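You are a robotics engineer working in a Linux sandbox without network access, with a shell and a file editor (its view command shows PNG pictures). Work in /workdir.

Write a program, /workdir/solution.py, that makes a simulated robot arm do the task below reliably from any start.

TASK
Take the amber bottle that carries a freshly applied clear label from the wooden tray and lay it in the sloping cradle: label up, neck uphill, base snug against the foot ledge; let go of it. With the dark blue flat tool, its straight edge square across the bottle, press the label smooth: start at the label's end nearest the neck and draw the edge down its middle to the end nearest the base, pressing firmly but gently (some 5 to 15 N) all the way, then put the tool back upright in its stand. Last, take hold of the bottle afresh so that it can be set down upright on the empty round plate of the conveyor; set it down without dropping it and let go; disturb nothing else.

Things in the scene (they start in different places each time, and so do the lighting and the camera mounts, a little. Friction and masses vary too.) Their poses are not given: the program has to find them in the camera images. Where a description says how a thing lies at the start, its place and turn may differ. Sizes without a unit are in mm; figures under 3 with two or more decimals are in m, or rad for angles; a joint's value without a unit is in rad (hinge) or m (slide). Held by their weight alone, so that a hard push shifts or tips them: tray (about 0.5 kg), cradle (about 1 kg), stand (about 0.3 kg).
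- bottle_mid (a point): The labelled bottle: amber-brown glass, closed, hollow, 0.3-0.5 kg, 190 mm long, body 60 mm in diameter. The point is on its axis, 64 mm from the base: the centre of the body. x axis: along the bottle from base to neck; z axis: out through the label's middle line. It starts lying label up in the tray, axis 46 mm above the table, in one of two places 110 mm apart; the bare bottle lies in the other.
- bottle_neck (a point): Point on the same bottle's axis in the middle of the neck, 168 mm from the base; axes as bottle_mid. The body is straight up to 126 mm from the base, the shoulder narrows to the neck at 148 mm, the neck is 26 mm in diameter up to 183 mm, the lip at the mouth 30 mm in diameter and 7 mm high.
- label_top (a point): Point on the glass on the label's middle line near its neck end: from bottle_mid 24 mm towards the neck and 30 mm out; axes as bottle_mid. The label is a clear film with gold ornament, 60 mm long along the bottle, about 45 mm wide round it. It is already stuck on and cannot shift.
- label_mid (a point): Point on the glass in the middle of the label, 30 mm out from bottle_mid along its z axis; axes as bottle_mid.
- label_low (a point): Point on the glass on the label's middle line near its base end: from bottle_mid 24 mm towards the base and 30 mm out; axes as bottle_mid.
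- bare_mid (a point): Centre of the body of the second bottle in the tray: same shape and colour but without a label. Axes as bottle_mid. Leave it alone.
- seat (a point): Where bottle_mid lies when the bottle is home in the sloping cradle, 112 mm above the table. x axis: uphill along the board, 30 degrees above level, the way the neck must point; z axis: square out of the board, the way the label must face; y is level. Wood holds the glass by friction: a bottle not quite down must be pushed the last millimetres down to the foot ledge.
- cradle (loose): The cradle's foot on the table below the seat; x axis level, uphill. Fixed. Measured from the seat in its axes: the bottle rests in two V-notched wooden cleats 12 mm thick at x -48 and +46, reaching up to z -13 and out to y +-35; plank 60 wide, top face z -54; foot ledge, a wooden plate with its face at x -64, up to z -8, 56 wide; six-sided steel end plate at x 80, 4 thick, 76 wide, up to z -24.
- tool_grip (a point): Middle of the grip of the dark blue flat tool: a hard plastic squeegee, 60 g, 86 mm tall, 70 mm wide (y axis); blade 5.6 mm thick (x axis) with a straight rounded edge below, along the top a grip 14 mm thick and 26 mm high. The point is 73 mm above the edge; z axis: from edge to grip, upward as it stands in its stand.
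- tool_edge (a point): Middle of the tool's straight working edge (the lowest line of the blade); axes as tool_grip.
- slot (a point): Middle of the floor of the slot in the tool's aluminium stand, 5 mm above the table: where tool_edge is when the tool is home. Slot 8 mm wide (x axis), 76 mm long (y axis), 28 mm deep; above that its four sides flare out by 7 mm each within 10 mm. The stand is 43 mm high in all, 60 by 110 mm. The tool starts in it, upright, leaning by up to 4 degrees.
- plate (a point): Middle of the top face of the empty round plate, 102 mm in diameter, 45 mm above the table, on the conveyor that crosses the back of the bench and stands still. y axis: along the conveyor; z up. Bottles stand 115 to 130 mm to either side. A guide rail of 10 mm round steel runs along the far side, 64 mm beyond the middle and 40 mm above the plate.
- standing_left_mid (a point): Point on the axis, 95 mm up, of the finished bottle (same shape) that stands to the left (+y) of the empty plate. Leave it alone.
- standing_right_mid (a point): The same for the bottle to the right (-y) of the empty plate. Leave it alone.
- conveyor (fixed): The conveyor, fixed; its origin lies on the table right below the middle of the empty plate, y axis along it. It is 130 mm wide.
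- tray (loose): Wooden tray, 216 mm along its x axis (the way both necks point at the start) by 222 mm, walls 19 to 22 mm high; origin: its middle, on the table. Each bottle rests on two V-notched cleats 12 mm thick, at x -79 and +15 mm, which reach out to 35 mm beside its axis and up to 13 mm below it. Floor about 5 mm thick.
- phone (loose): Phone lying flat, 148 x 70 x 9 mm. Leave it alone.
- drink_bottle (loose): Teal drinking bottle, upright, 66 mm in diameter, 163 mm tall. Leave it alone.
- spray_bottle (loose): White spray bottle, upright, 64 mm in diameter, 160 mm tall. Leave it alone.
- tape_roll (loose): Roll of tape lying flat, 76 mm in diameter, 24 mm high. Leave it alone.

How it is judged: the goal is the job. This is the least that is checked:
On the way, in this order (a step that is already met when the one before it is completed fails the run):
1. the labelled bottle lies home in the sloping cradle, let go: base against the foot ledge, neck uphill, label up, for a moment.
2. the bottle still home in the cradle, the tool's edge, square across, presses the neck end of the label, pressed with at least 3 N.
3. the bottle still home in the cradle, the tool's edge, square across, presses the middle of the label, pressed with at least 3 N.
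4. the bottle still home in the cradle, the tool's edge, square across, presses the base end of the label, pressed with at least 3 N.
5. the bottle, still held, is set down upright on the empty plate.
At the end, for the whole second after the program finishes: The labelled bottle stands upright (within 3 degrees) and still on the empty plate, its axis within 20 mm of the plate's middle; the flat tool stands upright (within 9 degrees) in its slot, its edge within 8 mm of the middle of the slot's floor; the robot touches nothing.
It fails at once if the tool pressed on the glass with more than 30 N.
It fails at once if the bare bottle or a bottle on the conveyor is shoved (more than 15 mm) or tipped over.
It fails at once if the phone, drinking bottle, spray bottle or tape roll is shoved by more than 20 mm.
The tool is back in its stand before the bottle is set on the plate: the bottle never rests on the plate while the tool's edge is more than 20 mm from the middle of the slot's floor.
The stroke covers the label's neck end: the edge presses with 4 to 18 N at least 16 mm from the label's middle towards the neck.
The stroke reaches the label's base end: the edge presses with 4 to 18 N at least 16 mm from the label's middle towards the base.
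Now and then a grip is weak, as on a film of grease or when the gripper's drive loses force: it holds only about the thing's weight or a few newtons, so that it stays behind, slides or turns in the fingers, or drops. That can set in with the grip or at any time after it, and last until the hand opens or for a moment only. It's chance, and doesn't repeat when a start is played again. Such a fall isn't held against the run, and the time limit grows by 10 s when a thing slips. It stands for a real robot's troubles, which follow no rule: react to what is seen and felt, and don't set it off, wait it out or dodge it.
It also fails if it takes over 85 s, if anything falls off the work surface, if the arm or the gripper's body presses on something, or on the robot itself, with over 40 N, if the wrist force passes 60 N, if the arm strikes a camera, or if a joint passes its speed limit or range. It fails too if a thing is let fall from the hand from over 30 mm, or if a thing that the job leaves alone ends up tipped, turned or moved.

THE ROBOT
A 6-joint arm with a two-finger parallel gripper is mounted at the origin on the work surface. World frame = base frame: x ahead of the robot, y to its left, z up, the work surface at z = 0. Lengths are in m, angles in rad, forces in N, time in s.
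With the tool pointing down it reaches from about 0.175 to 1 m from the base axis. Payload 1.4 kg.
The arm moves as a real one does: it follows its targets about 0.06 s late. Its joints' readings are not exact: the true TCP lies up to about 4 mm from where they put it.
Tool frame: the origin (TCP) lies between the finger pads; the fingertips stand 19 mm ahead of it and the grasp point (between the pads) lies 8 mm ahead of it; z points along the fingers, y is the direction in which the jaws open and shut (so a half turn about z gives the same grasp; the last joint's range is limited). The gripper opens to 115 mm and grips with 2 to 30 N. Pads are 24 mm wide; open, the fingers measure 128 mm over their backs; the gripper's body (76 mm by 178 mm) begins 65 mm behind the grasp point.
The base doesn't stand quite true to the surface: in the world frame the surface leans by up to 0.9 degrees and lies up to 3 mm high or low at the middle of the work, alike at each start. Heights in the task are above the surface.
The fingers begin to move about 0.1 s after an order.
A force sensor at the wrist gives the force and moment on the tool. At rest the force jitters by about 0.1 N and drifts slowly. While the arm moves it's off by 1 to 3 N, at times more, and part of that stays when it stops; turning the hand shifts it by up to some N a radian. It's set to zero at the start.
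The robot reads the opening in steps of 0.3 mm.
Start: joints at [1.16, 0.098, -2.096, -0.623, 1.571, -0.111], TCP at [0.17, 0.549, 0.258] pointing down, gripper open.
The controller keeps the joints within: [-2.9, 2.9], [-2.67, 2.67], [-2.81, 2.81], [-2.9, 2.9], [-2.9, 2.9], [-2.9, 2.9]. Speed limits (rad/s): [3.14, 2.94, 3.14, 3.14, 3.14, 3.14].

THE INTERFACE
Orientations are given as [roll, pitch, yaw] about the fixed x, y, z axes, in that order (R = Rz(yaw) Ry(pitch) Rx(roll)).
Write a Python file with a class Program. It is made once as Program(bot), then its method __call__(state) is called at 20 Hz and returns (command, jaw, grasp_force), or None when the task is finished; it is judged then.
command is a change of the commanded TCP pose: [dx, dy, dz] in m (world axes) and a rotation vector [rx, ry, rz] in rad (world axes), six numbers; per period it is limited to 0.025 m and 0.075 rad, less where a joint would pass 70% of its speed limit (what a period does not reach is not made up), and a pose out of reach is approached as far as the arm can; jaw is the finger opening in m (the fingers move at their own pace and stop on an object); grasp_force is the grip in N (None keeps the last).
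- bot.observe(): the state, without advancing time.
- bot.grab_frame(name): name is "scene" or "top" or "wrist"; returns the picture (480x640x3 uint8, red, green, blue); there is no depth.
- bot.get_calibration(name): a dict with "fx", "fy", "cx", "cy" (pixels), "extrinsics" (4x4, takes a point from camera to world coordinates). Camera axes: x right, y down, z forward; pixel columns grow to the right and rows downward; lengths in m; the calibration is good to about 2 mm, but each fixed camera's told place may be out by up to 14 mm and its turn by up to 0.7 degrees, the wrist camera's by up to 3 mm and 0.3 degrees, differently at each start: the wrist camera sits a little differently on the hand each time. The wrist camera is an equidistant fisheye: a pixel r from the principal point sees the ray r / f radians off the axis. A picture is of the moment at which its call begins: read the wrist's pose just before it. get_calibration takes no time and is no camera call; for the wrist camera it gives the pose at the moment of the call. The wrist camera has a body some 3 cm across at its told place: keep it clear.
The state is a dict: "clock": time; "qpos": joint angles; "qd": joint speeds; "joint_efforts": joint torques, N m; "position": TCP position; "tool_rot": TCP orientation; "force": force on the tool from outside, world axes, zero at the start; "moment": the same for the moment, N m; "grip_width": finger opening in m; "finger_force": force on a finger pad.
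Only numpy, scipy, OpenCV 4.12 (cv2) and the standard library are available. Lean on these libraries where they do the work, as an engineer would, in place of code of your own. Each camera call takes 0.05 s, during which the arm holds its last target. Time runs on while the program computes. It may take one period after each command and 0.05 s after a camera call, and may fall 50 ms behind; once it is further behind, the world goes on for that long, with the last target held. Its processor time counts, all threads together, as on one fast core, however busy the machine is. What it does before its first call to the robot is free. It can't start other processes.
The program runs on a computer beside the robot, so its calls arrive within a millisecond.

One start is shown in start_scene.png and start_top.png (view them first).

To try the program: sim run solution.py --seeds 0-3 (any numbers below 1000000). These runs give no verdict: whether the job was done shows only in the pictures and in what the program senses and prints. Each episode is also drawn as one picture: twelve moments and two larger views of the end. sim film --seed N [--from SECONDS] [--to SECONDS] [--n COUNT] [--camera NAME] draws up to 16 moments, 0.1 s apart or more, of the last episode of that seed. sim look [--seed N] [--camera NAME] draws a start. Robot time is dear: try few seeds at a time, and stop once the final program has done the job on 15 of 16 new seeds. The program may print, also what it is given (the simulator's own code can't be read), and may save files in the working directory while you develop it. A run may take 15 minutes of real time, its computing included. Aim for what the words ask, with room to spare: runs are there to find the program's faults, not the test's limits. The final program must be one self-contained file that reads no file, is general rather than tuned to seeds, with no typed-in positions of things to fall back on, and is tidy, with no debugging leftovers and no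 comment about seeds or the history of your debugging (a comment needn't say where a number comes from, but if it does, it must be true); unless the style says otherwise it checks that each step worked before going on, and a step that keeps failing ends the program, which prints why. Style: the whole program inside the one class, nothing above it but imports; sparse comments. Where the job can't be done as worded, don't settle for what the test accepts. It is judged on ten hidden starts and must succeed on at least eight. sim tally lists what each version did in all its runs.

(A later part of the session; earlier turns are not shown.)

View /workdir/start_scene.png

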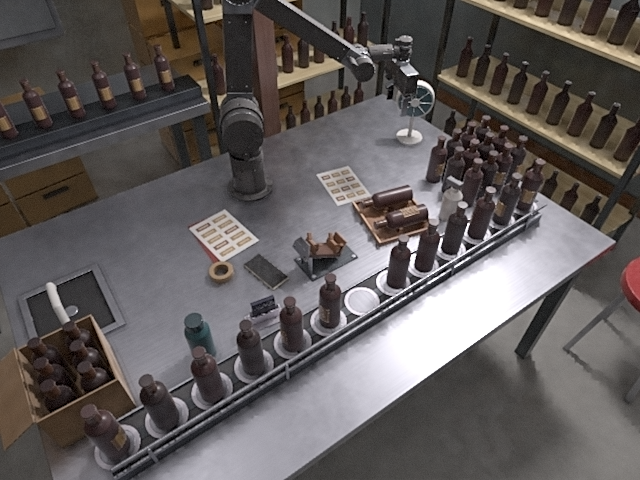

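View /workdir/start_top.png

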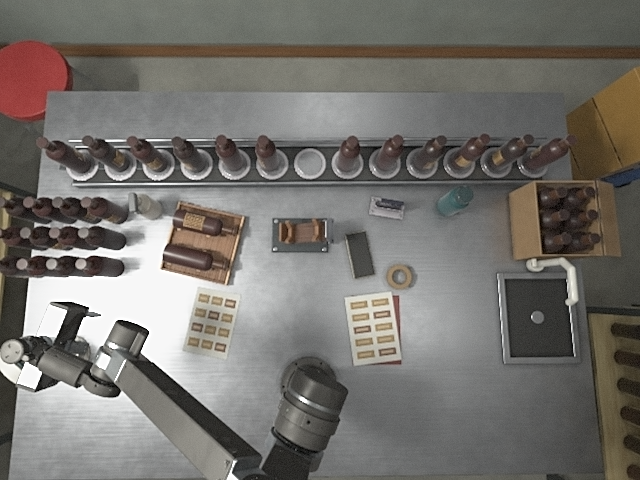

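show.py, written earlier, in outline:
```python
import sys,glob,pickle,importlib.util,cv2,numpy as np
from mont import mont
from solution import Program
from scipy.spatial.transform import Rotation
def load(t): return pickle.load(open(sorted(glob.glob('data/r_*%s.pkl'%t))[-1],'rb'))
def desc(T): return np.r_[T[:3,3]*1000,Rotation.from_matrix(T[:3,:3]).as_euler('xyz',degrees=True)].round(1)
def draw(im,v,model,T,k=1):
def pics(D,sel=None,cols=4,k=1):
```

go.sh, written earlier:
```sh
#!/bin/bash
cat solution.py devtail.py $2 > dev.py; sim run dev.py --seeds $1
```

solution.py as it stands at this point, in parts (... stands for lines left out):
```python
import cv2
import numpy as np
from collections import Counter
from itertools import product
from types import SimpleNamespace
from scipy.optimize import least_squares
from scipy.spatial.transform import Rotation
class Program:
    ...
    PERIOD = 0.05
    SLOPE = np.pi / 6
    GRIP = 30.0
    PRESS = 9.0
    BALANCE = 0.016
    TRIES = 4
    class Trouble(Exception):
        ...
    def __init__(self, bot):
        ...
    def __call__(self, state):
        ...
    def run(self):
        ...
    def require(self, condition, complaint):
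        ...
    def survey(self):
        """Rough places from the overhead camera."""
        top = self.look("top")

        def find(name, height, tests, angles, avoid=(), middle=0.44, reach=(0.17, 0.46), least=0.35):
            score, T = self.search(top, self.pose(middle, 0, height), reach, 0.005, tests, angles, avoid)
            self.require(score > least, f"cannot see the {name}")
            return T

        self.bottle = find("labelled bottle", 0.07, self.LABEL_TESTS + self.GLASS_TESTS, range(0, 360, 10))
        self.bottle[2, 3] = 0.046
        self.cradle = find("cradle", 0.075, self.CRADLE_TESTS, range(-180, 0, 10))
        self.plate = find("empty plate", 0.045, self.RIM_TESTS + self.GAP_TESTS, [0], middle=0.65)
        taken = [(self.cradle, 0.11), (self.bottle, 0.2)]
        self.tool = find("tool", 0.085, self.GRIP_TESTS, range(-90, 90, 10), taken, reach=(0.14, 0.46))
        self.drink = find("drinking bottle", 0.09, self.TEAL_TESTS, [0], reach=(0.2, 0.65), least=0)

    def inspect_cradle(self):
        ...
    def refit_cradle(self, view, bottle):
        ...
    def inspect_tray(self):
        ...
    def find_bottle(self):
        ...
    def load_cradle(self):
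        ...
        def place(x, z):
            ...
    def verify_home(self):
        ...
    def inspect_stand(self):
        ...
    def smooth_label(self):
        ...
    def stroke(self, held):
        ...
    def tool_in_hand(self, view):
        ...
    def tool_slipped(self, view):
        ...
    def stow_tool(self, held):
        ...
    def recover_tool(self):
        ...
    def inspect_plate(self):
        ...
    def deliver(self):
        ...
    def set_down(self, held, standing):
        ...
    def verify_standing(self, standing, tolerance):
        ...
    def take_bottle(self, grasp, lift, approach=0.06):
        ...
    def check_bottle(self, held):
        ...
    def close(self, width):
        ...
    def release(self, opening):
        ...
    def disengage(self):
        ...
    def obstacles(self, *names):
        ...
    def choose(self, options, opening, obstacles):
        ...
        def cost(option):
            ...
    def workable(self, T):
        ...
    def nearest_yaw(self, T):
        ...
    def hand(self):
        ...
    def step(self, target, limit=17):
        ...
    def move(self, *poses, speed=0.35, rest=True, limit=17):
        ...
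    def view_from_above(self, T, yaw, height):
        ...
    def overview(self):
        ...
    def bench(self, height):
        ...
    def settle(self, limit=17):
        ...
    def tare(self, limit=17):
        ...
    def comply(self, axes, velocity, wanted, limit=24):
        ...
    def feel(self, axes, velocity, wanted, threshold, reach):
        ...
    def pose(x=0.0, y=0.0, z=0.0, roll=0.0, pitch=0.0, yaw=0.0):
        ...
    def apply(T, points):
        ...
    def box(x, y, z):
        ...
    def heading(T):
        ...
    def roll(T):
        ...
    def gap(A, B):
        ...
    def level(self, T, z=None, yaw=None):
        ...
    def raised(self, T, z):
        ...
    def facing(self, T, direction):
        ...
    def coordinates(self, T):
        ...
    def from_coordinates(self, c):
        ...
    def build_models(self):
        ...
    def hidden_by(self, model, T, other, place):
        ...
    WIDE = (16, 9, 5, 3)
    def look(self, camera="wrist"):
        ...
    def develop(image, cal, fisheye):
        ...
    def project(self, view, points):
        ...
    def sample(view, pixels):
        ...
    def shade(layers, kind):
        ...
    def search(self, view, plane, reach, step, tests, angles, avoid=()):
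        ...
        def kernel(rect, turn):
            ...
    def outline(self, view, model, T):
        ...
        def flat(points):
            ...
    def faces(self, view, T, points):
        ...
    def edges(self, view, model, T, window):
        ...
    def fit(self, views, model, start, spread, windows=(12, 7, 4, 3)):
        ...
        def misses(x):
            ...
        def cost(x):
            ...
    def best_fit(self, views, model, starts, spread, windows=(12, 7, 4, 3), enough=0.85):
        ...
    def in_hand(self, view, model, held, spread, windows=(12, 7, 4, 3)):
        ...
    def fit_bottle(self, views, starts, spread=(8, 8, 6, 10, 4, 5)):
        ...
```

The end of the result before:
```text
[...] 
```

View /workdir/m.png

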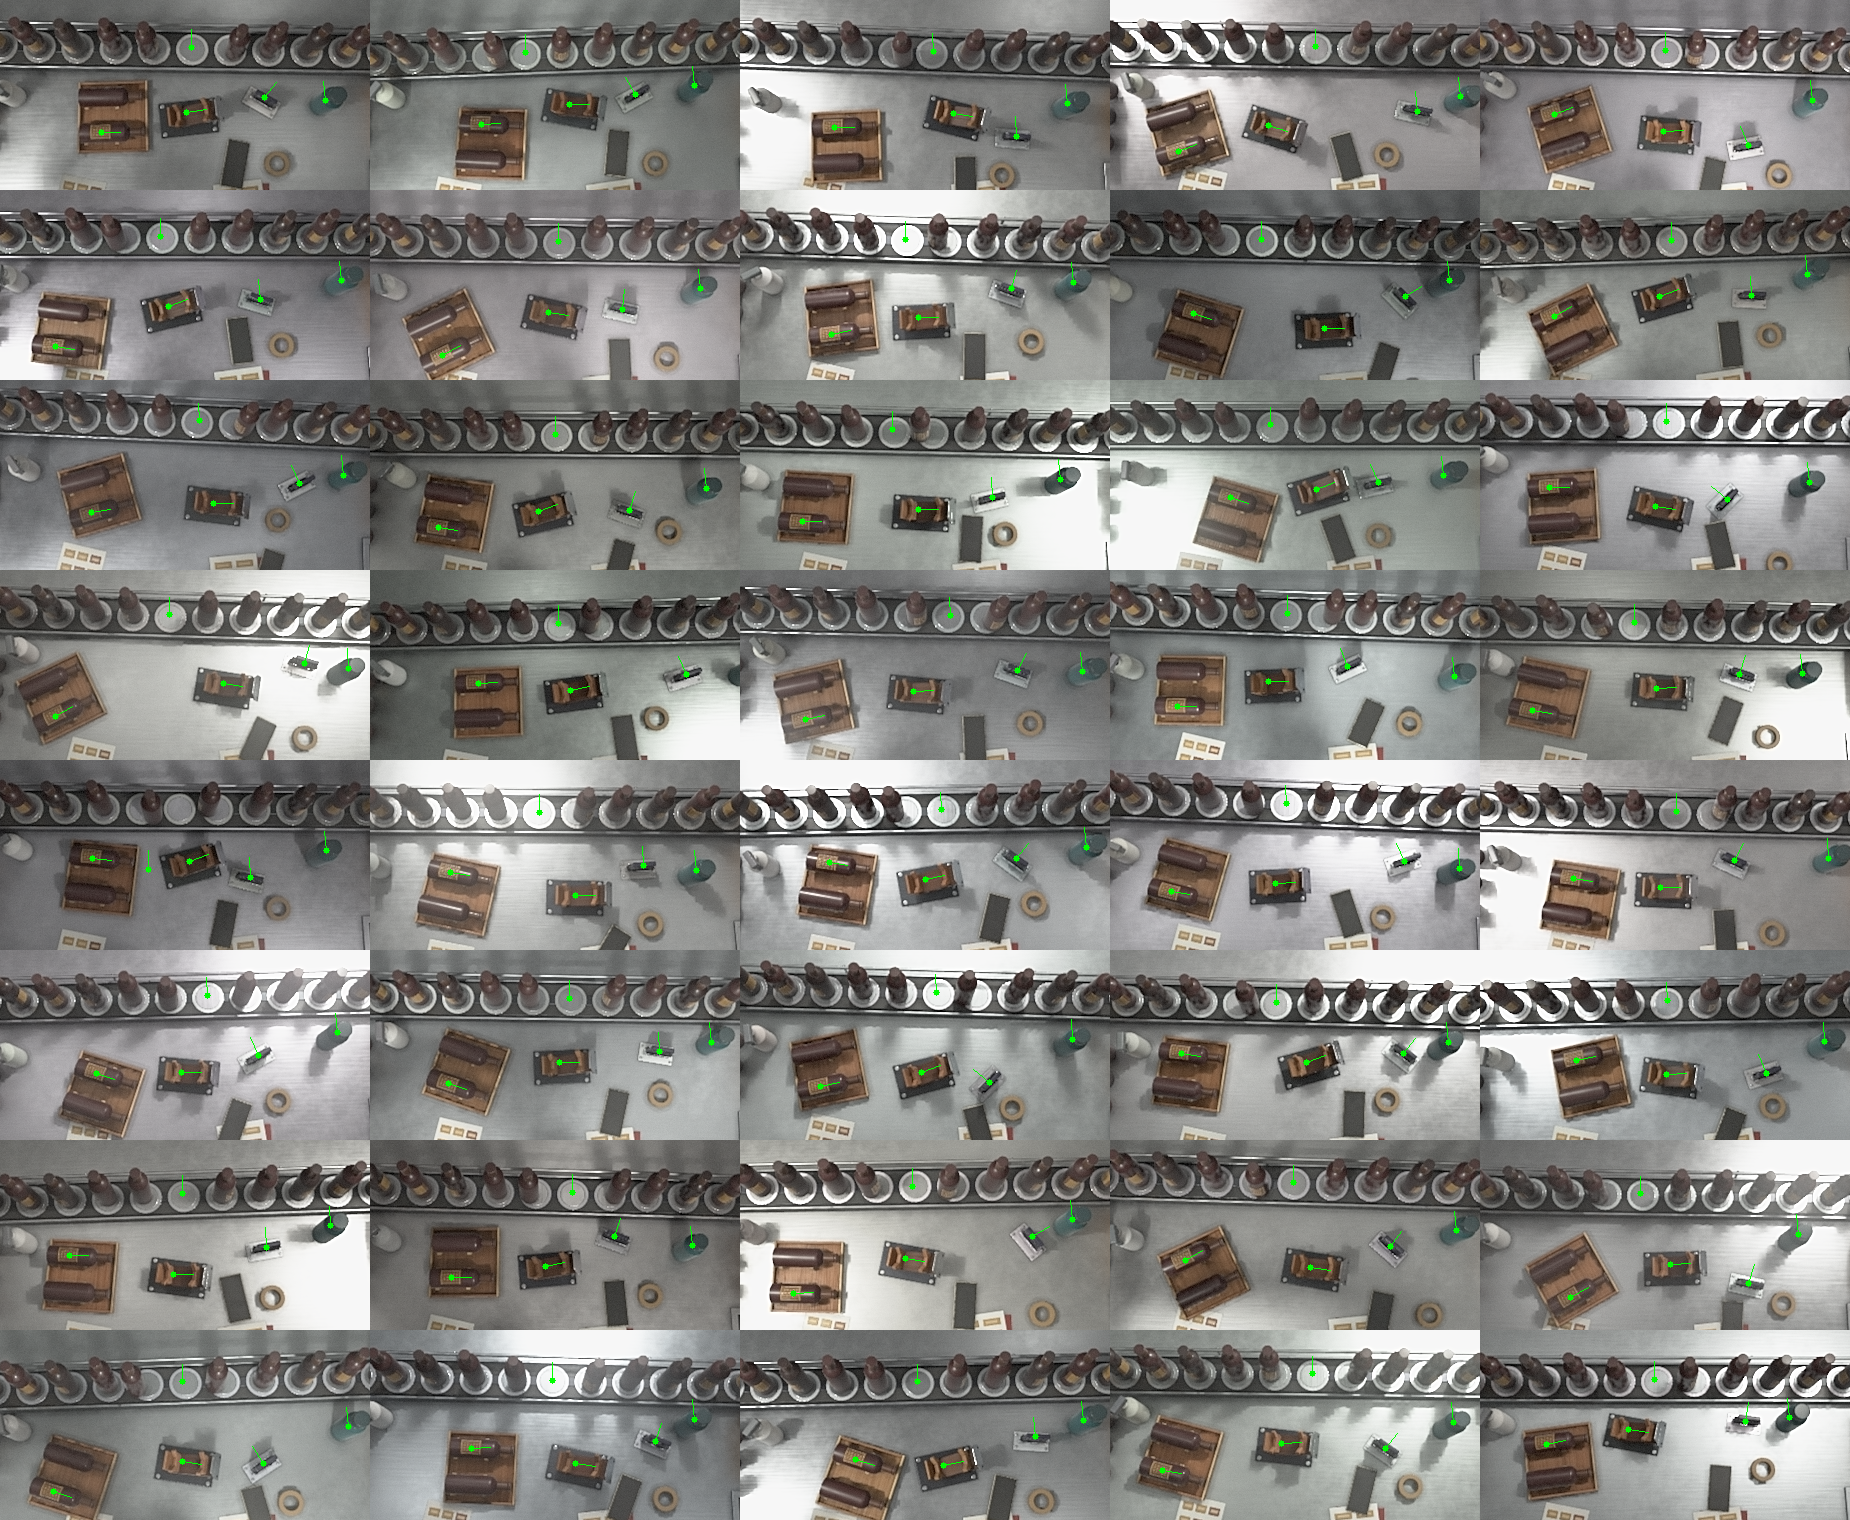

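```bash
cd /workdir; python3 - <<'E'
s=open('solution.py').read()
s=s.replace('''self.RIM_TESTS + self.GAP_TESTS, [0], middle=0.65)''','''self.RIM_TESTS + self.GAP_TESTS, [0],
                          middle=self.cradle[0, 3] + 0.27, reach=(0.16, 0.3))''')
open('solution.py','w').write(s)
E
./go.sh 1-4; python3 show.py
```

```text
seed 1: ran (52.63 s, 0.58 s of it while the program computed)
  peaks (forces smoothed over 0.04 s; joint_speed as a share of its limit): {'wrist_N': 5.5, 'joint_speed': 0.62}
  printed:
    26.3 s, smooth_label: the grip on the tool is weak
    27.4 s, smooth_label: cannot make out the tool in its stand
    39.1 s, smooth_label: the grip on the tool is weak
    50.7 s, smooth_label: the grip on the tool is weak
    Giving up: smooth_label failed 4 times, last because the grip on the tool is weak
    tag 1799214504961199169
seed 2: ran (57.77 s, 1.12 s of it while the program computed)
  peaks (forces smoothed over 0.04 s; joint_speed as a share of its limit): {'wrist_N': 15.02, 'joint_speed': 0.49}
  printed:
    7.4 s, load_cradle: the grip on the bottle is weak
    34.0 s, smooth_label: the grip on the tool is weak
    41.2 s, smooth_label: the grip on the tool is weak
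    48.8 s, smooth_label: the grip on the tool is weak
    55.9 s, smooth_label: the grip on the tool is weak
    Giving up: smooth_label failed 4 times, last because the grip on the tool is weak
    tag 1799214504890832555
seed 3: ran (51.2 s, 0.4 s of it while the program computed)
  peaks (forces smoothed over 0.04 s; joint_speed as a share of its limit): {'wrist_N': 10.05, 'joint_speed': 0.67}
  printed:
    Done.
    tag 1799214504863102663
seed 4: ran (33.67 s, 0.57 s of it while the program computed)
  peaks (forces smoothed over 0.04 s; joint_speed as a share of its limit): {'wrist_N': 8.5, 'joint_speed': 0.62}
  printed:
    22.5 s, smooth_label: the grip on the tool is weak
    29.7 s, smooth_label: the grip on the tool is weak
    30.8 s, smooth_label: cannot make out the tool in its stand
    31.8 s, smooth_label: cannot make out the tool in its stand
    Giving up: smooth_label failed 4 times, last because cannot make out the tool in its stand
    tag 1799214504802299093
seed 1 drawn, picture: /workdir/pics/film_10_1.png
seed 2 drawn, picture: /workdir/pics/film_10_2.png
seed 3 drawn, picture: /workdir/pics/film_10_3.png
seed 4 drawn, picture: /workdir/pics/film_10_4.png
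4 run
0.0 search 0 0.75 [445.0, 225.0, 70.0, 0.0, 0.0, -90.0]
0.0 search 0 0.9 [495.0, -50.0, 75.0, 0.0, 0.0, -90.0]
0.0 search 0 0.88 [675.0, 85.0, 45.0, 0.0, 0.0, 0.0]
0.0 search 0 0.87 [520.0, -250.0, 85.0, 0.0, 0.0, 30.0]
0.0 search 0 0.73 [540.0, -425.0, 90.0, 0.0, 0.0, 0.0]
2.5 search 1 0.9 [508.0, -81.0, 75.0, 0.0, 0.0, -99.0]
2.5 inspect_cradle CRADLE 1 [509.6, -72.0, 112.4, 0.0, 0.0, -101.3] d [-9.2, 0.2, 0.4, 0.0, 0.0, -2.3] q 0.95
4.2 search 2 0.83 [454.0, 203.0, 66.0, 0.0, 0.0, -93.0]
4.2 inspect_tray BOTTLE 2 [457.9, 203.6, 46.7, 2.1, 0.0, -92.8] d [-0.8, 3.9, 0.7, 2.1, 0.0, 0.2] q 0.74
4.2 search 2 0.8 [348.4, 212.5, 66.0, 0.0, 0.0, -93.0]
6.1 best_fit ? 3 [456.8, 204.1, 48.5, -2.1, 1.2, -92.8] d [-0.5, -1.2, 1.8, -2.2, 1.2, 0.0] q 0.78
7.1 best_fit ? 4 [455.9, 203.7, 56.3, 3.8, 0.6, -92.8] d [0.4, -0.5, -3.6, 3.8, -0.6, -0.0] q 0.77
9.3 best_fit ? 5 [509.1, -75.5, 144.7, -1.9, -29.2, -101.3] d [-0.5, 0.5, 0.8, 1.7, 0.7, -0.0] q 0.86
9.3 refit_cradle ? 5 [509.1, -71.7, 112.3, 0.0, 0.0, -101.3] d [-0.2, -0.6, -0.0, -0.0, 0.0, -0.1] q 0.97
13.9 best_fit GLASS 6 [508.4, -70.6, 112.8, 1.2, -30.0, -100.8] d [-0.6, -0.3, -0.8, 1.5, -0.0, 0.4] q 0.84
13.9 fit_bottle BOTTLE 6 [507.9, -72.6, 112.4, 0.2, -29.7, -101.2] d [1.6, -0.1, -1.4, -1.2, 0.3, -0.3] q 0.86
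13.9 refit_cradle ? 6 [509.0, -71.0, 112.5, 0.0, 0.0, -101.2] d [-0.6, -0.3, 0.2, -0.0, 0.0, 0.2] q 0.51
15.7 search 7 0.86 [543.1, -284.0, 85.0, 0.0, 0.0, 30.0]
15.7 inspect_stand TOOL 7 [542.8, -283.8, 78.0, 0.0, -0.0, 30.8] d [-0.2, 0.3, -0.0, 0.0, -0.0, 0.8] q 0.52
15.7 best_fit STAND 7 [544.3, -283.0, 4.9, 0.0, -0.0, 29.0] d [1.7, -0.1, -0.1, 0.0, -0.0, -1.8] q 0.84
15.7 best_fit STAND 7 [538.3, -286.4, 4.9, 0.0, -0.0, 29.7] d [-0.2, 0.1, -0.1, 0.0, -0.0, -1.1] q 0.42
15.7 best_fit STAND 7 [545.9, -282.3, 4.9, -0.0, 0.0, 28.8] d [-1.6, -0.3, -0.1, -0.0, 0.0, -2.0] q 0.85
20.0 in_hand TOOL 8 [547.0, -281.7, 78.0, -0.0, 0.0, 28.8] d [0.8, -0.0, -0.0, -0.0, 0.0, 0.0] q 0.17
21.0 in_hand TOOL 9 [544.0, -276.7, 95.7, 0.1, 0.0, 28.8] d [0.1, 5.7, -0.0, -0.0, 0.0, 0.0] q 0.81
26.3 search 10 0.85 [545.1, -285.0, 85.0, 0.0, 0.0, 28.8]
26.3 inspect_stand TOOL 10 [543.2, -285.5, 78.0, -0.0, -0.0, 28.2] d [-1.9, 0.4, -0.0, -0.0, -0.0, -0.6] q 0.41
26.3 best_fit STAND 10 [544.3, -283.3, 4.9, 0.0, -0.0, 27.7] d [2.0, 1.5, -0.1, 0.0, -0.0, -0.4] q 0.75
26.3 best_fit STAND 10 [538.2, -286.9, 4.8, 0.0, -0.0, 28.3] d [-0.1, 1.2, -0.2, 0.0, -0.0, 0.1] q 0.41
26.3 best_fit STAND 10 [546.0, -282.8, 4.8, 0.0, 0.0, 28.4] d [-1.3, 1.2, -0.2, 0.0, 0.0, 0.2] q 0.82
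26.3 best_fit STAND 10 [545.8, -282.6, 4.7, -0.0, 0.0, 28.4] d [-0.2, -0.3, -0.2, -0.0, 0.0, -0.3] q 0.88
27.4 search 11 0.85 [545.0, -285.3, 85.0, 0.0, 0.0, 31.4]
27.4 inspect_stand TOOL 11 [543.9, -284.8, 77.9, -0.0, -0.0, 31.2] d [-0.7, 1.1, -0.1, -0.0, -0.0, -0.2] q 0.33
27.4 best_fit STAND 11 [544.6, -282.8, 4.9, 0.0, -0.0, 29.7] d [1.7, 1.3, -0.1, 0.0, -0.0, -1.5] q 0.85
27.4 best_fit STAND 11 [541.7, -284.7, 5.0, 0.0, -0.0, 31.0] d [3.2, 1.2, -0.0, 0.0, -0.0, -0.2] q 0.42
27.4 best_fit STAND 11 [546.2, -281.9, 4.9, -0.0, 0.0, 30.2] d [-1.5, 1.2, -0.1, -0.0, 0.0, -1.0] q 0.63
27.4 best_fit STAND 11 [545.6, -282.4, 4.5, -0.0, 0.0, 28.3] d [-0.0, 0.3, -0.2, -0.0, 0.0, -0.2] q 0.86
28.4 search 12 0.85 [546.6, -284.1, 85.0, 0.0, 0.0, 28.3]
28.4 inspect_stand TOOL 12 [547.4, -282.4, 78.0, -0.0, 0.0, 28.6] d [1.5, 1.1, -0.0, -0.0, 0.0, 0.3] q 0.77
28.4 best_fit STAND 12 [545.7, -282.4, 4.8, 0.0, 0.0, 28.3] d [-1.4, 0.9, -0.2, 0.0, 0.0, -0.3] q 0.85
28.4 best_fit STAND 12 [544.2, -283.4, 4.9, 0.0, -0.0, 27.9] d [1.7, 0.6, -0.1, 0.0, -0.0, -0.7] q 0.85
28.4 best_fit STAND 12 [549.1, -280.7, 4.8, 0.0, 0.0, 28.1] d [-2.7, 0.7, -0.2, 0.0, 0.0, -0.4] q 0.55
28.4 best_fit STAND 12 [545.7, -282.4, 4.3, -0.0, 0.0, 28.4] d [0.0, -0.1, -0.2, -0.0, 0.0, 0.1] q 0.92
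32.6 in_hand TOOL 13 [547.7, -283.2, 78.0, -0.0, 0.0, 28.3] d [0.9, 0.0, -0.0, -0.0, 0.0, 0.0] q 0.17
33.6 in_hand TOOL 14 [544.1, -276.8, 95.4, 0.1, 0.0, 28.4] d [0.0, 7.0, -0.0, -0.0, 0.0, 0.0] q 0.79
39.1 search 15 0.85 [544.9, -285.1, 85.0, 0.0, 0.0, 28.4]
39.1 inspect_stand TOOL 15 [543.2, -285.7, 78.0, -0.0, -0.0, 28.1] d [-1.7, 0.3, -0.0, -0.0, -0.0, -0.2] q 0.43
39.1 best_fit STAND 15 [544.4, -283.8, 5.0, 0.0, -0.0, 27.7] d [2.0, 1.1, -0.0, 0.0, -0.0, -0.4] q 0.7
39.1 best_fit STAND 15 [538.2, -286.7, 4.9, 0.0, 0.0, 27.9] d [0.1, 1.4, -0.1, 0.0, 0.0, -0.2] q 0.36
39.1 best_fit STAND 15 [546.0, -282.8, 4.9, 0.0, 0.0, 28.1] d [-1.2, 1.2, -0.1, 0.0, 0.0, -0.0] q 0.78
39.1 best_fit STAND 15 [545.5, -282.2, 4.2, -0.0, 0.0, 28.3] d [-0.1, 0.3, -0.2, -0.0, -0.0, -0.0] q 0.75
40.1 search 16 0.85 [545.2, -285.5, 85.0, 0.0, 0.0, 31.1]
40.1 inspect_stand TOOL 16 [543.5, -285.5, 77.9, -0.0, -0.0, 30.1] d [-1.4, 0.9, -0.1, -0.0, -0.0, -1.0] q 0.45
40.1 best_fit STAND 16 [544.4, -283.8, 4.9, 0.0, -0.0, 28.2] d [1.6, 1.0, -0.1, 0.0, -0.0, -1.9] q 0.88
40.1 best_fit STAND 16 [541.3, -285.2, 4.8, 0.0, -0.0, 29.3] d [3.2, 1.4, -0.2, 0.0, -0.0, -0.9] q 0.32
40.1 best_fit STAND 16 [546.1, -282.9, 4.9, -0.0, 0.0, 28.8] d [-1.5, 0.9, -0.1, -0.0, 0.0, -1.4] q 0.82
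40.1 best_fit STAND 16 [545.9, -282.8, 4.8, 0.0, 0.0, 28.2] d [-0.1, -0.0, -0.2, -0.0, 0.0, 0.1] q 0.88
44.3 in_hand TOOL 17 [546.3, -284.8, 78.0, -0.0, 0.0, 28.2] d [1.0, 0.1, 0.0, -0.0, 0.0, 0.0] q 0.67
45.3 in_hand TOOL 18 [542.6, -278.2, 95.5, 0.1, 0.0, 28.2] d [-0.0, 7.3, -0.0, -0.0, -0.0, -0.0] q 0.88
50.7 search 19 0.86 [547.1, -284.6, 85.0, 0.0, 0.0, 28.2]
50.7 inspect_stand TOOL 19 [547.3, -283.8, 78.0, -0.0, 0.0, 28.6] d [0.6, 0.6, -0.0, -0.0, 0.0, 0.4] q 0.44
50.7 best_fit STAND 19 [545.1, -282.7, 4.9, 0.0, 0.0, 28.6] d [-1.4, 2.0, -0.1, 0.0, 0.0, -0.1] q 0.79
50.7 best_fit STAND 19 [543.5, -283.8, 4.9, 0.0, -0.0, 28.0] d [1.7, 1.8, -0.1, 0.0, -0.0, -0.7] q 0.78
50.7 best_fit STAND 19 [548.3, -281.1, 4.8, 0.0, 0.0, 28.3] d [-2.8, 1.9, -0.2, 0.0, 0.0, -0.4] q 0.59
50.7 best_fit STAND 19 [543.7, -283.6, 4.7, 0.0, -0.0, 27.9] d [-0.5, 0.5, -0.2, -0.0, -0.0, -0.3] q 0.95
```

```bash
cd /workdir; cat > crops.py <<'E'
from show import *
I=[]
for a in sys.argv[2:]:
    t,sel=a.split(':'); D=load(t)
    for n in eval('['+sel+']'):
        im,cal,fe,st=D['views'][n]; v=P.develop(im,cal,fe); k=3
        im=cv2.resize(im,None,fx=k,fy=k,interpolation=cv2.INTER_CUBIC)
        best={}
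        for f in D['fits']:
            if n in f[1] and (f[0] not in best or f[4]>best[f[0]][4]): best[f[0]]=f
        for f in best.values(): draw(im,v,f[6],f[3],k)
        c=np.int32(P.project(v,list(best.values())[0][3][:3,3])*k) if best else (900,700)
        im=cv2.copyMakeBorder(im,400,400,400,400,0)[c[1]+100:c[1]+660,c[0]+240:c[0]+560].copy()
        cv2.putText(im,'%s:%d'%(t,n),(5,20),0,.7,(255,255,0),2); I.append(im)
mont(I,int(sys.argv[1]))
E
python3 crops.py 6 9169:7,8,9,10,11,12 9093:7,8,9,10,11,12; python3 show.py 2555 | head -40 ; cp m.png m2.png;python3 crops.py 6 9169:7,8,9,10,11,12 9093:7,8,9,10,11,12;  python3 show.py 2555 t 5.4 8.5 2
```

View /workdir/m.png

```text
0.0 search 0 0.85 [445.0, 255.0, 70.0, 0.0, 0.0, -90.0]
0.0 search 0 0.88 [490.0, -115.0, 75.0, 0.0, 0.0, -100.0]
0.0 search 0 0.85 [700.0, -50.0, 45.0, 0.0, 0.0, 0.0]
0.0 search 0 0.87 [420.0, -305.0, 85.0, 0.0, 0.0, 0.0]
0.0 search 0 0.73 [520.0, -460.0, 90.0, 0.0, 0.0, 0.0]
2.6 search 1 0.89 [479.2, -124.3, 75.0, 0.0, 0.0, -106.0]
2.6 inspect_cradle CRADLE 1 [481.0, -119.3, 111.4, 0.0, 0.0, -103.3] d [-5.2, 0.3, -0.6, 0.0, 0.0, 2.7] q 1.0
4.5 search 2 0.92 [436.0, 248.0, 66.0, 0.0, 0.0, -87.0]
4.5 inspect_tray BOTTLE 2 [434.6, 247.4, 47.2, -1.3, 0.0, -86.3] d [0.5, -1.5, 1.2, -1.3, 0.0, 0.7] q 0.88
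4.5 search 2 0.87 [338.3, 238.9, 66.0, 0.0, 0.0, -87.0]
6.4 best_fit ? 3 [436.0, 245.6, 45.8, 3.3, 0.3, -86.3] d [1.9, 1.4, -1.4, 3.3, 0.3, -0.0] q 0.6
7.4 best_fit ? 4 [436.2, 246.0, 57.9, 1.3, 0.7, -86.3] d [-0.4, 0.3, 0.4, 1.3, 0.4, 0.0] q 0.53
7.4 best_fit ? 4 [436.1, 245.5, 59.7, 1.3, -11.8, -86.3] d [0.6, 0.2, 2.2, 1.3, 2.2, -0.0] q 0.54
7.4 best_fit ? 4 [436.1, 245.0, 57.2, 0.8, 12.8, -86.2] d [0.7, 0.2, -0.1, 0.7, -1.7, 0.0] q 0.42
7.4 best_fit ? 4 [435.6, 255.7, 57.9, 1.3, 0.9, -86.3] d [1.9, 0.3, 0.5, 1.2, 0.7, -0.0] q 0.12
7.4 best_fit ? 4 [435.3, 259.4, 57.5, 1.6, -13.1, -86.3] d [-1.7, 0.3, 0.5, 1.5, 1.0, -0.0] q 0.12
7.4 best_fit ? 4 [435.6, 251.3, 55.9, 0.2, 9.6, -86.2] d [6.4, 0.1, 0.1, 0.2, -5.0, 0.0] q 0.71
10.7 best_fit GLASS 5 [436.7, 248.5, 56.7, -0.8, 8.3, -85.6] d [2.7, 0.9, 1.2, -0.9, -1.3, 0.7] q 0.78
10.7 fit_bottle BOTTLE 5 [436.5, 250.9, 54.9, -3.6, 6.8, -85.9] d [-2.1, 0.2, -2.0, 1.2, -1.4, -0.5] q 0.53
10.7 best_fit GLASS 5 [481.0, -119.3, 111.4, 18.3, -30.0, -103.3] d [-0.0, 0.0, -0.0, 0.0, 0.0, 0.0] q 0.0
10.7 fit_bottle BOTTLE 5 [481.0, -119.3, 111.4, -161.7, -30.0, -103.3] d [0.0, 0.0, 0.0, -0.0, 0.0, 0.0] q 0.0
12.8 search 6 0.87 [435.0, 265.0, 50.0, 0.0, 0.0, -90.0]
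15.7 search 8 0.93 [438.0, 250.0, 30.0, 0.0, 0.0, -85.0]
15.7 search 8 0.94 [438.0, 250.0, 50.0, 0.0, 0.0, -90.0]
15.7 search 8 0.89 [441.0, 250.0, 90.0, 0.0, 0.0, -90.0]
15.7 best_fit GLASS 7 [481.0, -119.3, 111.4, 22.0, -30.0, -103.3] d [0.0, 0.0, 0.0, 0.0, 0.0, 0.0] q 0.0
15.7 best_fit GLASS 7 [437.1, 251.6, 33.3, 5.5, -0.3, -85.9] d [-1.7, -0.4, 3.4, 0.1, -0.4, -0.9] q 0.48
15.7 best_fit GLASS 7 [437.7, 248.9, 51.5, 7.3, -15.8, -87.0] d [1.5, -0.1, 1.1, 2.1, 1.7, 2.7] q 0.58
15.7 best_fit GLASS 7 [438.5, 249.6, 52.1, 7.6, 0.4, -86.4] d [0.4, 0.7, 2.0, 1.7, 0.8, 3.5] q 0.84
15.7 best_fit GLASS 7 [438.3, 250.4, 51.7, 8.0, 15.1, -87.2] d [-0.9, 0.5, 1.5, 0.9, -1.7, 2.9] q 0.7
15.7 best_fit GLASS 7 [437.9, 254.0, 88.2, 7.7, -17.3, -86.4] d [-4.3, -3.1, -0.1, 1.1, 0.3, 3.4] q 0.29
15.7 best_fit GLASS 7 [439.5, 243.7, 89.5, 4.3, 0.6, -86.3] d [6.3, -1.5, -0.3, -3.1, 1.0, 3.6] q 0.32
15.7 best_fit GLASS 7 [438.4, 246.2, 84.4, 8.7, 18.9, -86.6] d [5.3, -3.2, -3.8, -0.2, 2.2, 2.9] q 0.54
15.7 fit_bottle BOTTLE 7 [438.6, 249.3, 51.1, 2.3, 1.9, -86.0] d [0.3, 0.0, -0.9, -1.3, 1.5, 0.3] q 0.91
18.1 best_fit ? 9 [439.7, 249.3, 49.4, 1.5, 3.8, -86.0] d [0.1, 1.1, -1.7, 1.4, 1.9, -0.0] q 0.69
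19.1 best_fit ? 10 [439.9, 248.7, 60.4, 0.8, 3.7, -86.0] d [0.2, 0.4, -0.5, 0.8, -0.1, 0.0] q 0.82
21.6 best_fit ? 11 [479.5, -124.0, 142.5, -4.6, -31.8, -103.1] d [0.3, -0.0, -0.4, -0.0, -1.9, -0.0] q 0.93
21.6 refit_cradle ? 11 [480.4, -119.4, 111.6, 0.0, 0.0, -103.3] d [0.2, -0.6, 0.1, -0.0, 0.0, 0.0] q 0.96
26.2 best_fit GLASS 12 [479.5, -119.9, 112.2, 0.4, -29.6, -103.7] d [0.8, -0.2, -0.5, 0.2, 0.4, -0.4] q 0.84
26.2 fit_bottle BOTTLE 12 [479.4, -119.9, 112.2, -3.4, -29.6, -103.6] d [-0.0, -0.1, 0.0, 0.3, 0.0, 0.1] q 0.93
5.41 [435.2 225.7 105.7] [  0.4   4.  -20.7] F [-0.7  1.  -0.3] M [ 1.2 -0.4  0.3] w 80.2 ff 0.0 load_cradle:157 take_bottle:379 move:510
5.51 [434.5 229.1  84.4] [  1.1   2.1 -15.1] F [-1.   0.2 -0.4] M [ 1.2 -0.3 -0.3] w 80.2 ff 0.0 load_cradle:157 take_bottle:379 move:510
5.61 [434.2 230.7  67.6] [ 1.4  0.8 -9.5] F [-0.2  0.5 -0.1] M [0.7 0.5 0.2] w 80.2 ff 0.0 load_cradle:157 take_bottle:379 move:510
5.71 [434.2 230.9  55.8] [ 1.4  0.5 -5. ] F [ 0.6 -0.2 -0.2] M [ 0.1 -0.4 -0.6] w 80.2 ff 0.0 load_cradle:157 take_bottle:379 move:510
5.81 [434.3 231.   48.9] [ 1.3  0.5 -1.3] F [ 0.   0.  -0.6] M [-1.2  0.4  0. ] w 80.2 ff 0.0 load_cradle:157 take_bottle:379 move:510
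5.91 [434.9 231.2  46.7] [0.7 0.3 0.5] F [ 0.  -0.1 -0.1] M [-0.1 -0.3 -0.8] w 80.2 ff 0.0 load_cradle:157 take_bottle:379 move:510
6.01 [435.6 231.4  47.3] [ 0.1  0.  -0.1] F [-0.1  0.   0. ] M [-0.1  0.2  0.8] w 80.2 ff 0.0 load_cradle:157 take_bottle:380 close:405
6.11 [435.9 231.6  48.2] [-0.3 -0.1 -1. ] F [0.  0.1 0. ] M [-1.2  0.6  0.1] w 80.2 ff 0.0 load_cradle:157 take_bottle:380 close:405
6.21 [436.  231.6  48.4] [-0.4 -0.2 -1.2] F [0. 0. 0.] M [-0.7  0.  -0.2] w 70.1 ff 0.0 load_cradle:157 take_bottle:380 close:405
6.31 [435.9 231.6  48.3] [-0.3 -0.1 -1.1] F [ 1.7  0.5 -2.7] M [  6.  -30.2  -6. ] w 59.3 ff 30.0 load_cradle:157 take_bottle:380 close:405
6.41 [435.9 231.6  48.3] [-0.3 -0.1 -1. ] F [ 1.1 -0.2 -3.1] M [  0.3 -16.2  -2.9] w 59.3 ff 30.0 load_cradle:157 take_bottle:382 move:510
6.56 [435.9 231.6  48.3] [-0.3 -0.2 -0.4] F [ 1.1 -0.1 -3. ] M [  1.2 -16.1  -2.6] w 59.3 ff 30.0 load_cradle:157 take_bottle:382 move:510
6.66 [435.9 231.6  48.3] [-0.3 -0.1  1. ] F [ 2.3  0.2 -2.8] M [  6.7 -39.4  -5.4] w 59.3 ff 30.0 load_cradle:157 take_bottle:382 move:510
6.76 [435.5 231.4  48.8] [0.2 0.  2.6] F [ 1.   0.  -4.4] M [  1.6 -10.8  -3.5] w 59.3 ff 30.0 load_cradle:157 take_bottle:382 move:510
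6.86 [435.2 231.3  50.7] [0.4 0.1 3.1] F [ 0.3  0.1 -4.6] M [-1.3 -0.9  0. ] w 59.3 ff 30.0 load_cradle:157 take_bottle:382 move:510
6.96 [435.5 231.5  53.8] [ 0.1 -0.   2.3] F [ 0.1  0.1 -4.5] M [-1.9 -1.  -0.2] w 59.3 ff 30.0 load_cradle:157 take_bottle:382 move:510
7.06 [435.7 231.5  56.7] [-0.1 -0.1  1.2] F [ 0.1  0.1 -4.5] M [-1.5 -1.2  0.3] w 59.3 ff 30.0 load_cradle:157 take_bottle:382 move:510
7.16 [435.8 231.6  58.8] [-0.2 -0.1  0.2] F [ 0.1  0.  -4.3] M [-1.9 -0.8  0.3] w 59.3 ff 30.0 load_cradle:157 take_bottle:382 move:510
7.26 [435.8 231.6  59.8] [-0.2 -0.1 -0.6] F [-0.1 -0.  -4.4] M [-2.3 -0.1 -0.1] w 59.3 ff 30.0 load_cradle:157 take_bottle:382 move:510
7.36 [435.7 231.5  59.9] [-0.1 -0.1 -0.7] F [-0.2  0.1 -4.6] M [-2.5 -0.5  0.1] w 59.3 ff 30.0 take_bottle:382 move:512 settle:539
7.59 [435.7 231.5  59.8] [0. 0. 0.] F [-0.1  0.2 -4.5] M [-2.1 -1.1 -0.2] w 59.3 ff 30.0 run:66 disengage:427
7.69 [435.7 231.5  59.8] [ 0. -0. -0.] F [-0.2  0.1 -4.5] M [-1.8 -2.   0.2] w 59.3 ff 30.0 run:66 disengage:428 tare:546
7.79 [435.7 231.6  59.9] [-0. -0. -0.] F [-0.1  0.2 -4.5] M [-1.6 -0.2  0.6] w 59.3 ff 30.0 run:66 disengage:428 tare:546
7.89 [435.7 231.5  59.8] [-0.  -0.  -3.5] F [ 0.1 -0.1  0.4] M [-0.9 -1.   0.6] w 59.3 ff 30.0 run:66 disengage:430 comply:554
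7.99 [435.8 231.6  57.5] [-0.1 -0.1 -4.7] F [0.1 0.2 0.7] M [-1.7 -3.2 -0.2] w 59.3 ff 30.0 run:66 disengage:430 comply:554
8.09 [434.9 231.3  52.5] [ 0.8  0.3 -3.2] F [-0.   0.   0.6] M [-3.   1.2 -0.4] w 59.3 ff 30.0 run:66 disengage:430 comply:554
8.19 [435.3 231.4  48.7] [ 0.4  0.1 -1.1] F [ 3.  -0.   3.9] M [  2.7 -39.2  -1.5] w 59.3 ff 30.0 run:66 disengage:432 release:413
8.29 [437.1 232.1  47.9] [-1.4 -0.6 -0.3] F [-5.4 -2.3 19.5] M [-39.7 106.2   4.5] w 59.3 ff 30.0 run:66 disengage:432 release:413
8.39 [436.5 231.9  47.3] [-0.8 -0.4  0.3] F [ 0.1 -0.2  4.4] M [0.1 2.2 0.7] w 69.4 ff 0.0 run:66 disengage:432 release:413
8.49 [436.4 231.9  47.3] [-0.7 -0.4  0.9] F [ 0.4 -0.2  4.6] M [ 0.9 -0.1 -0.2] w 81.5 ff 0.0 run:66 disengage:433 move:510
Exception ignored on flushing sys.stdout:
BrokenPipeError: [Errno 32] Broken pipe
```

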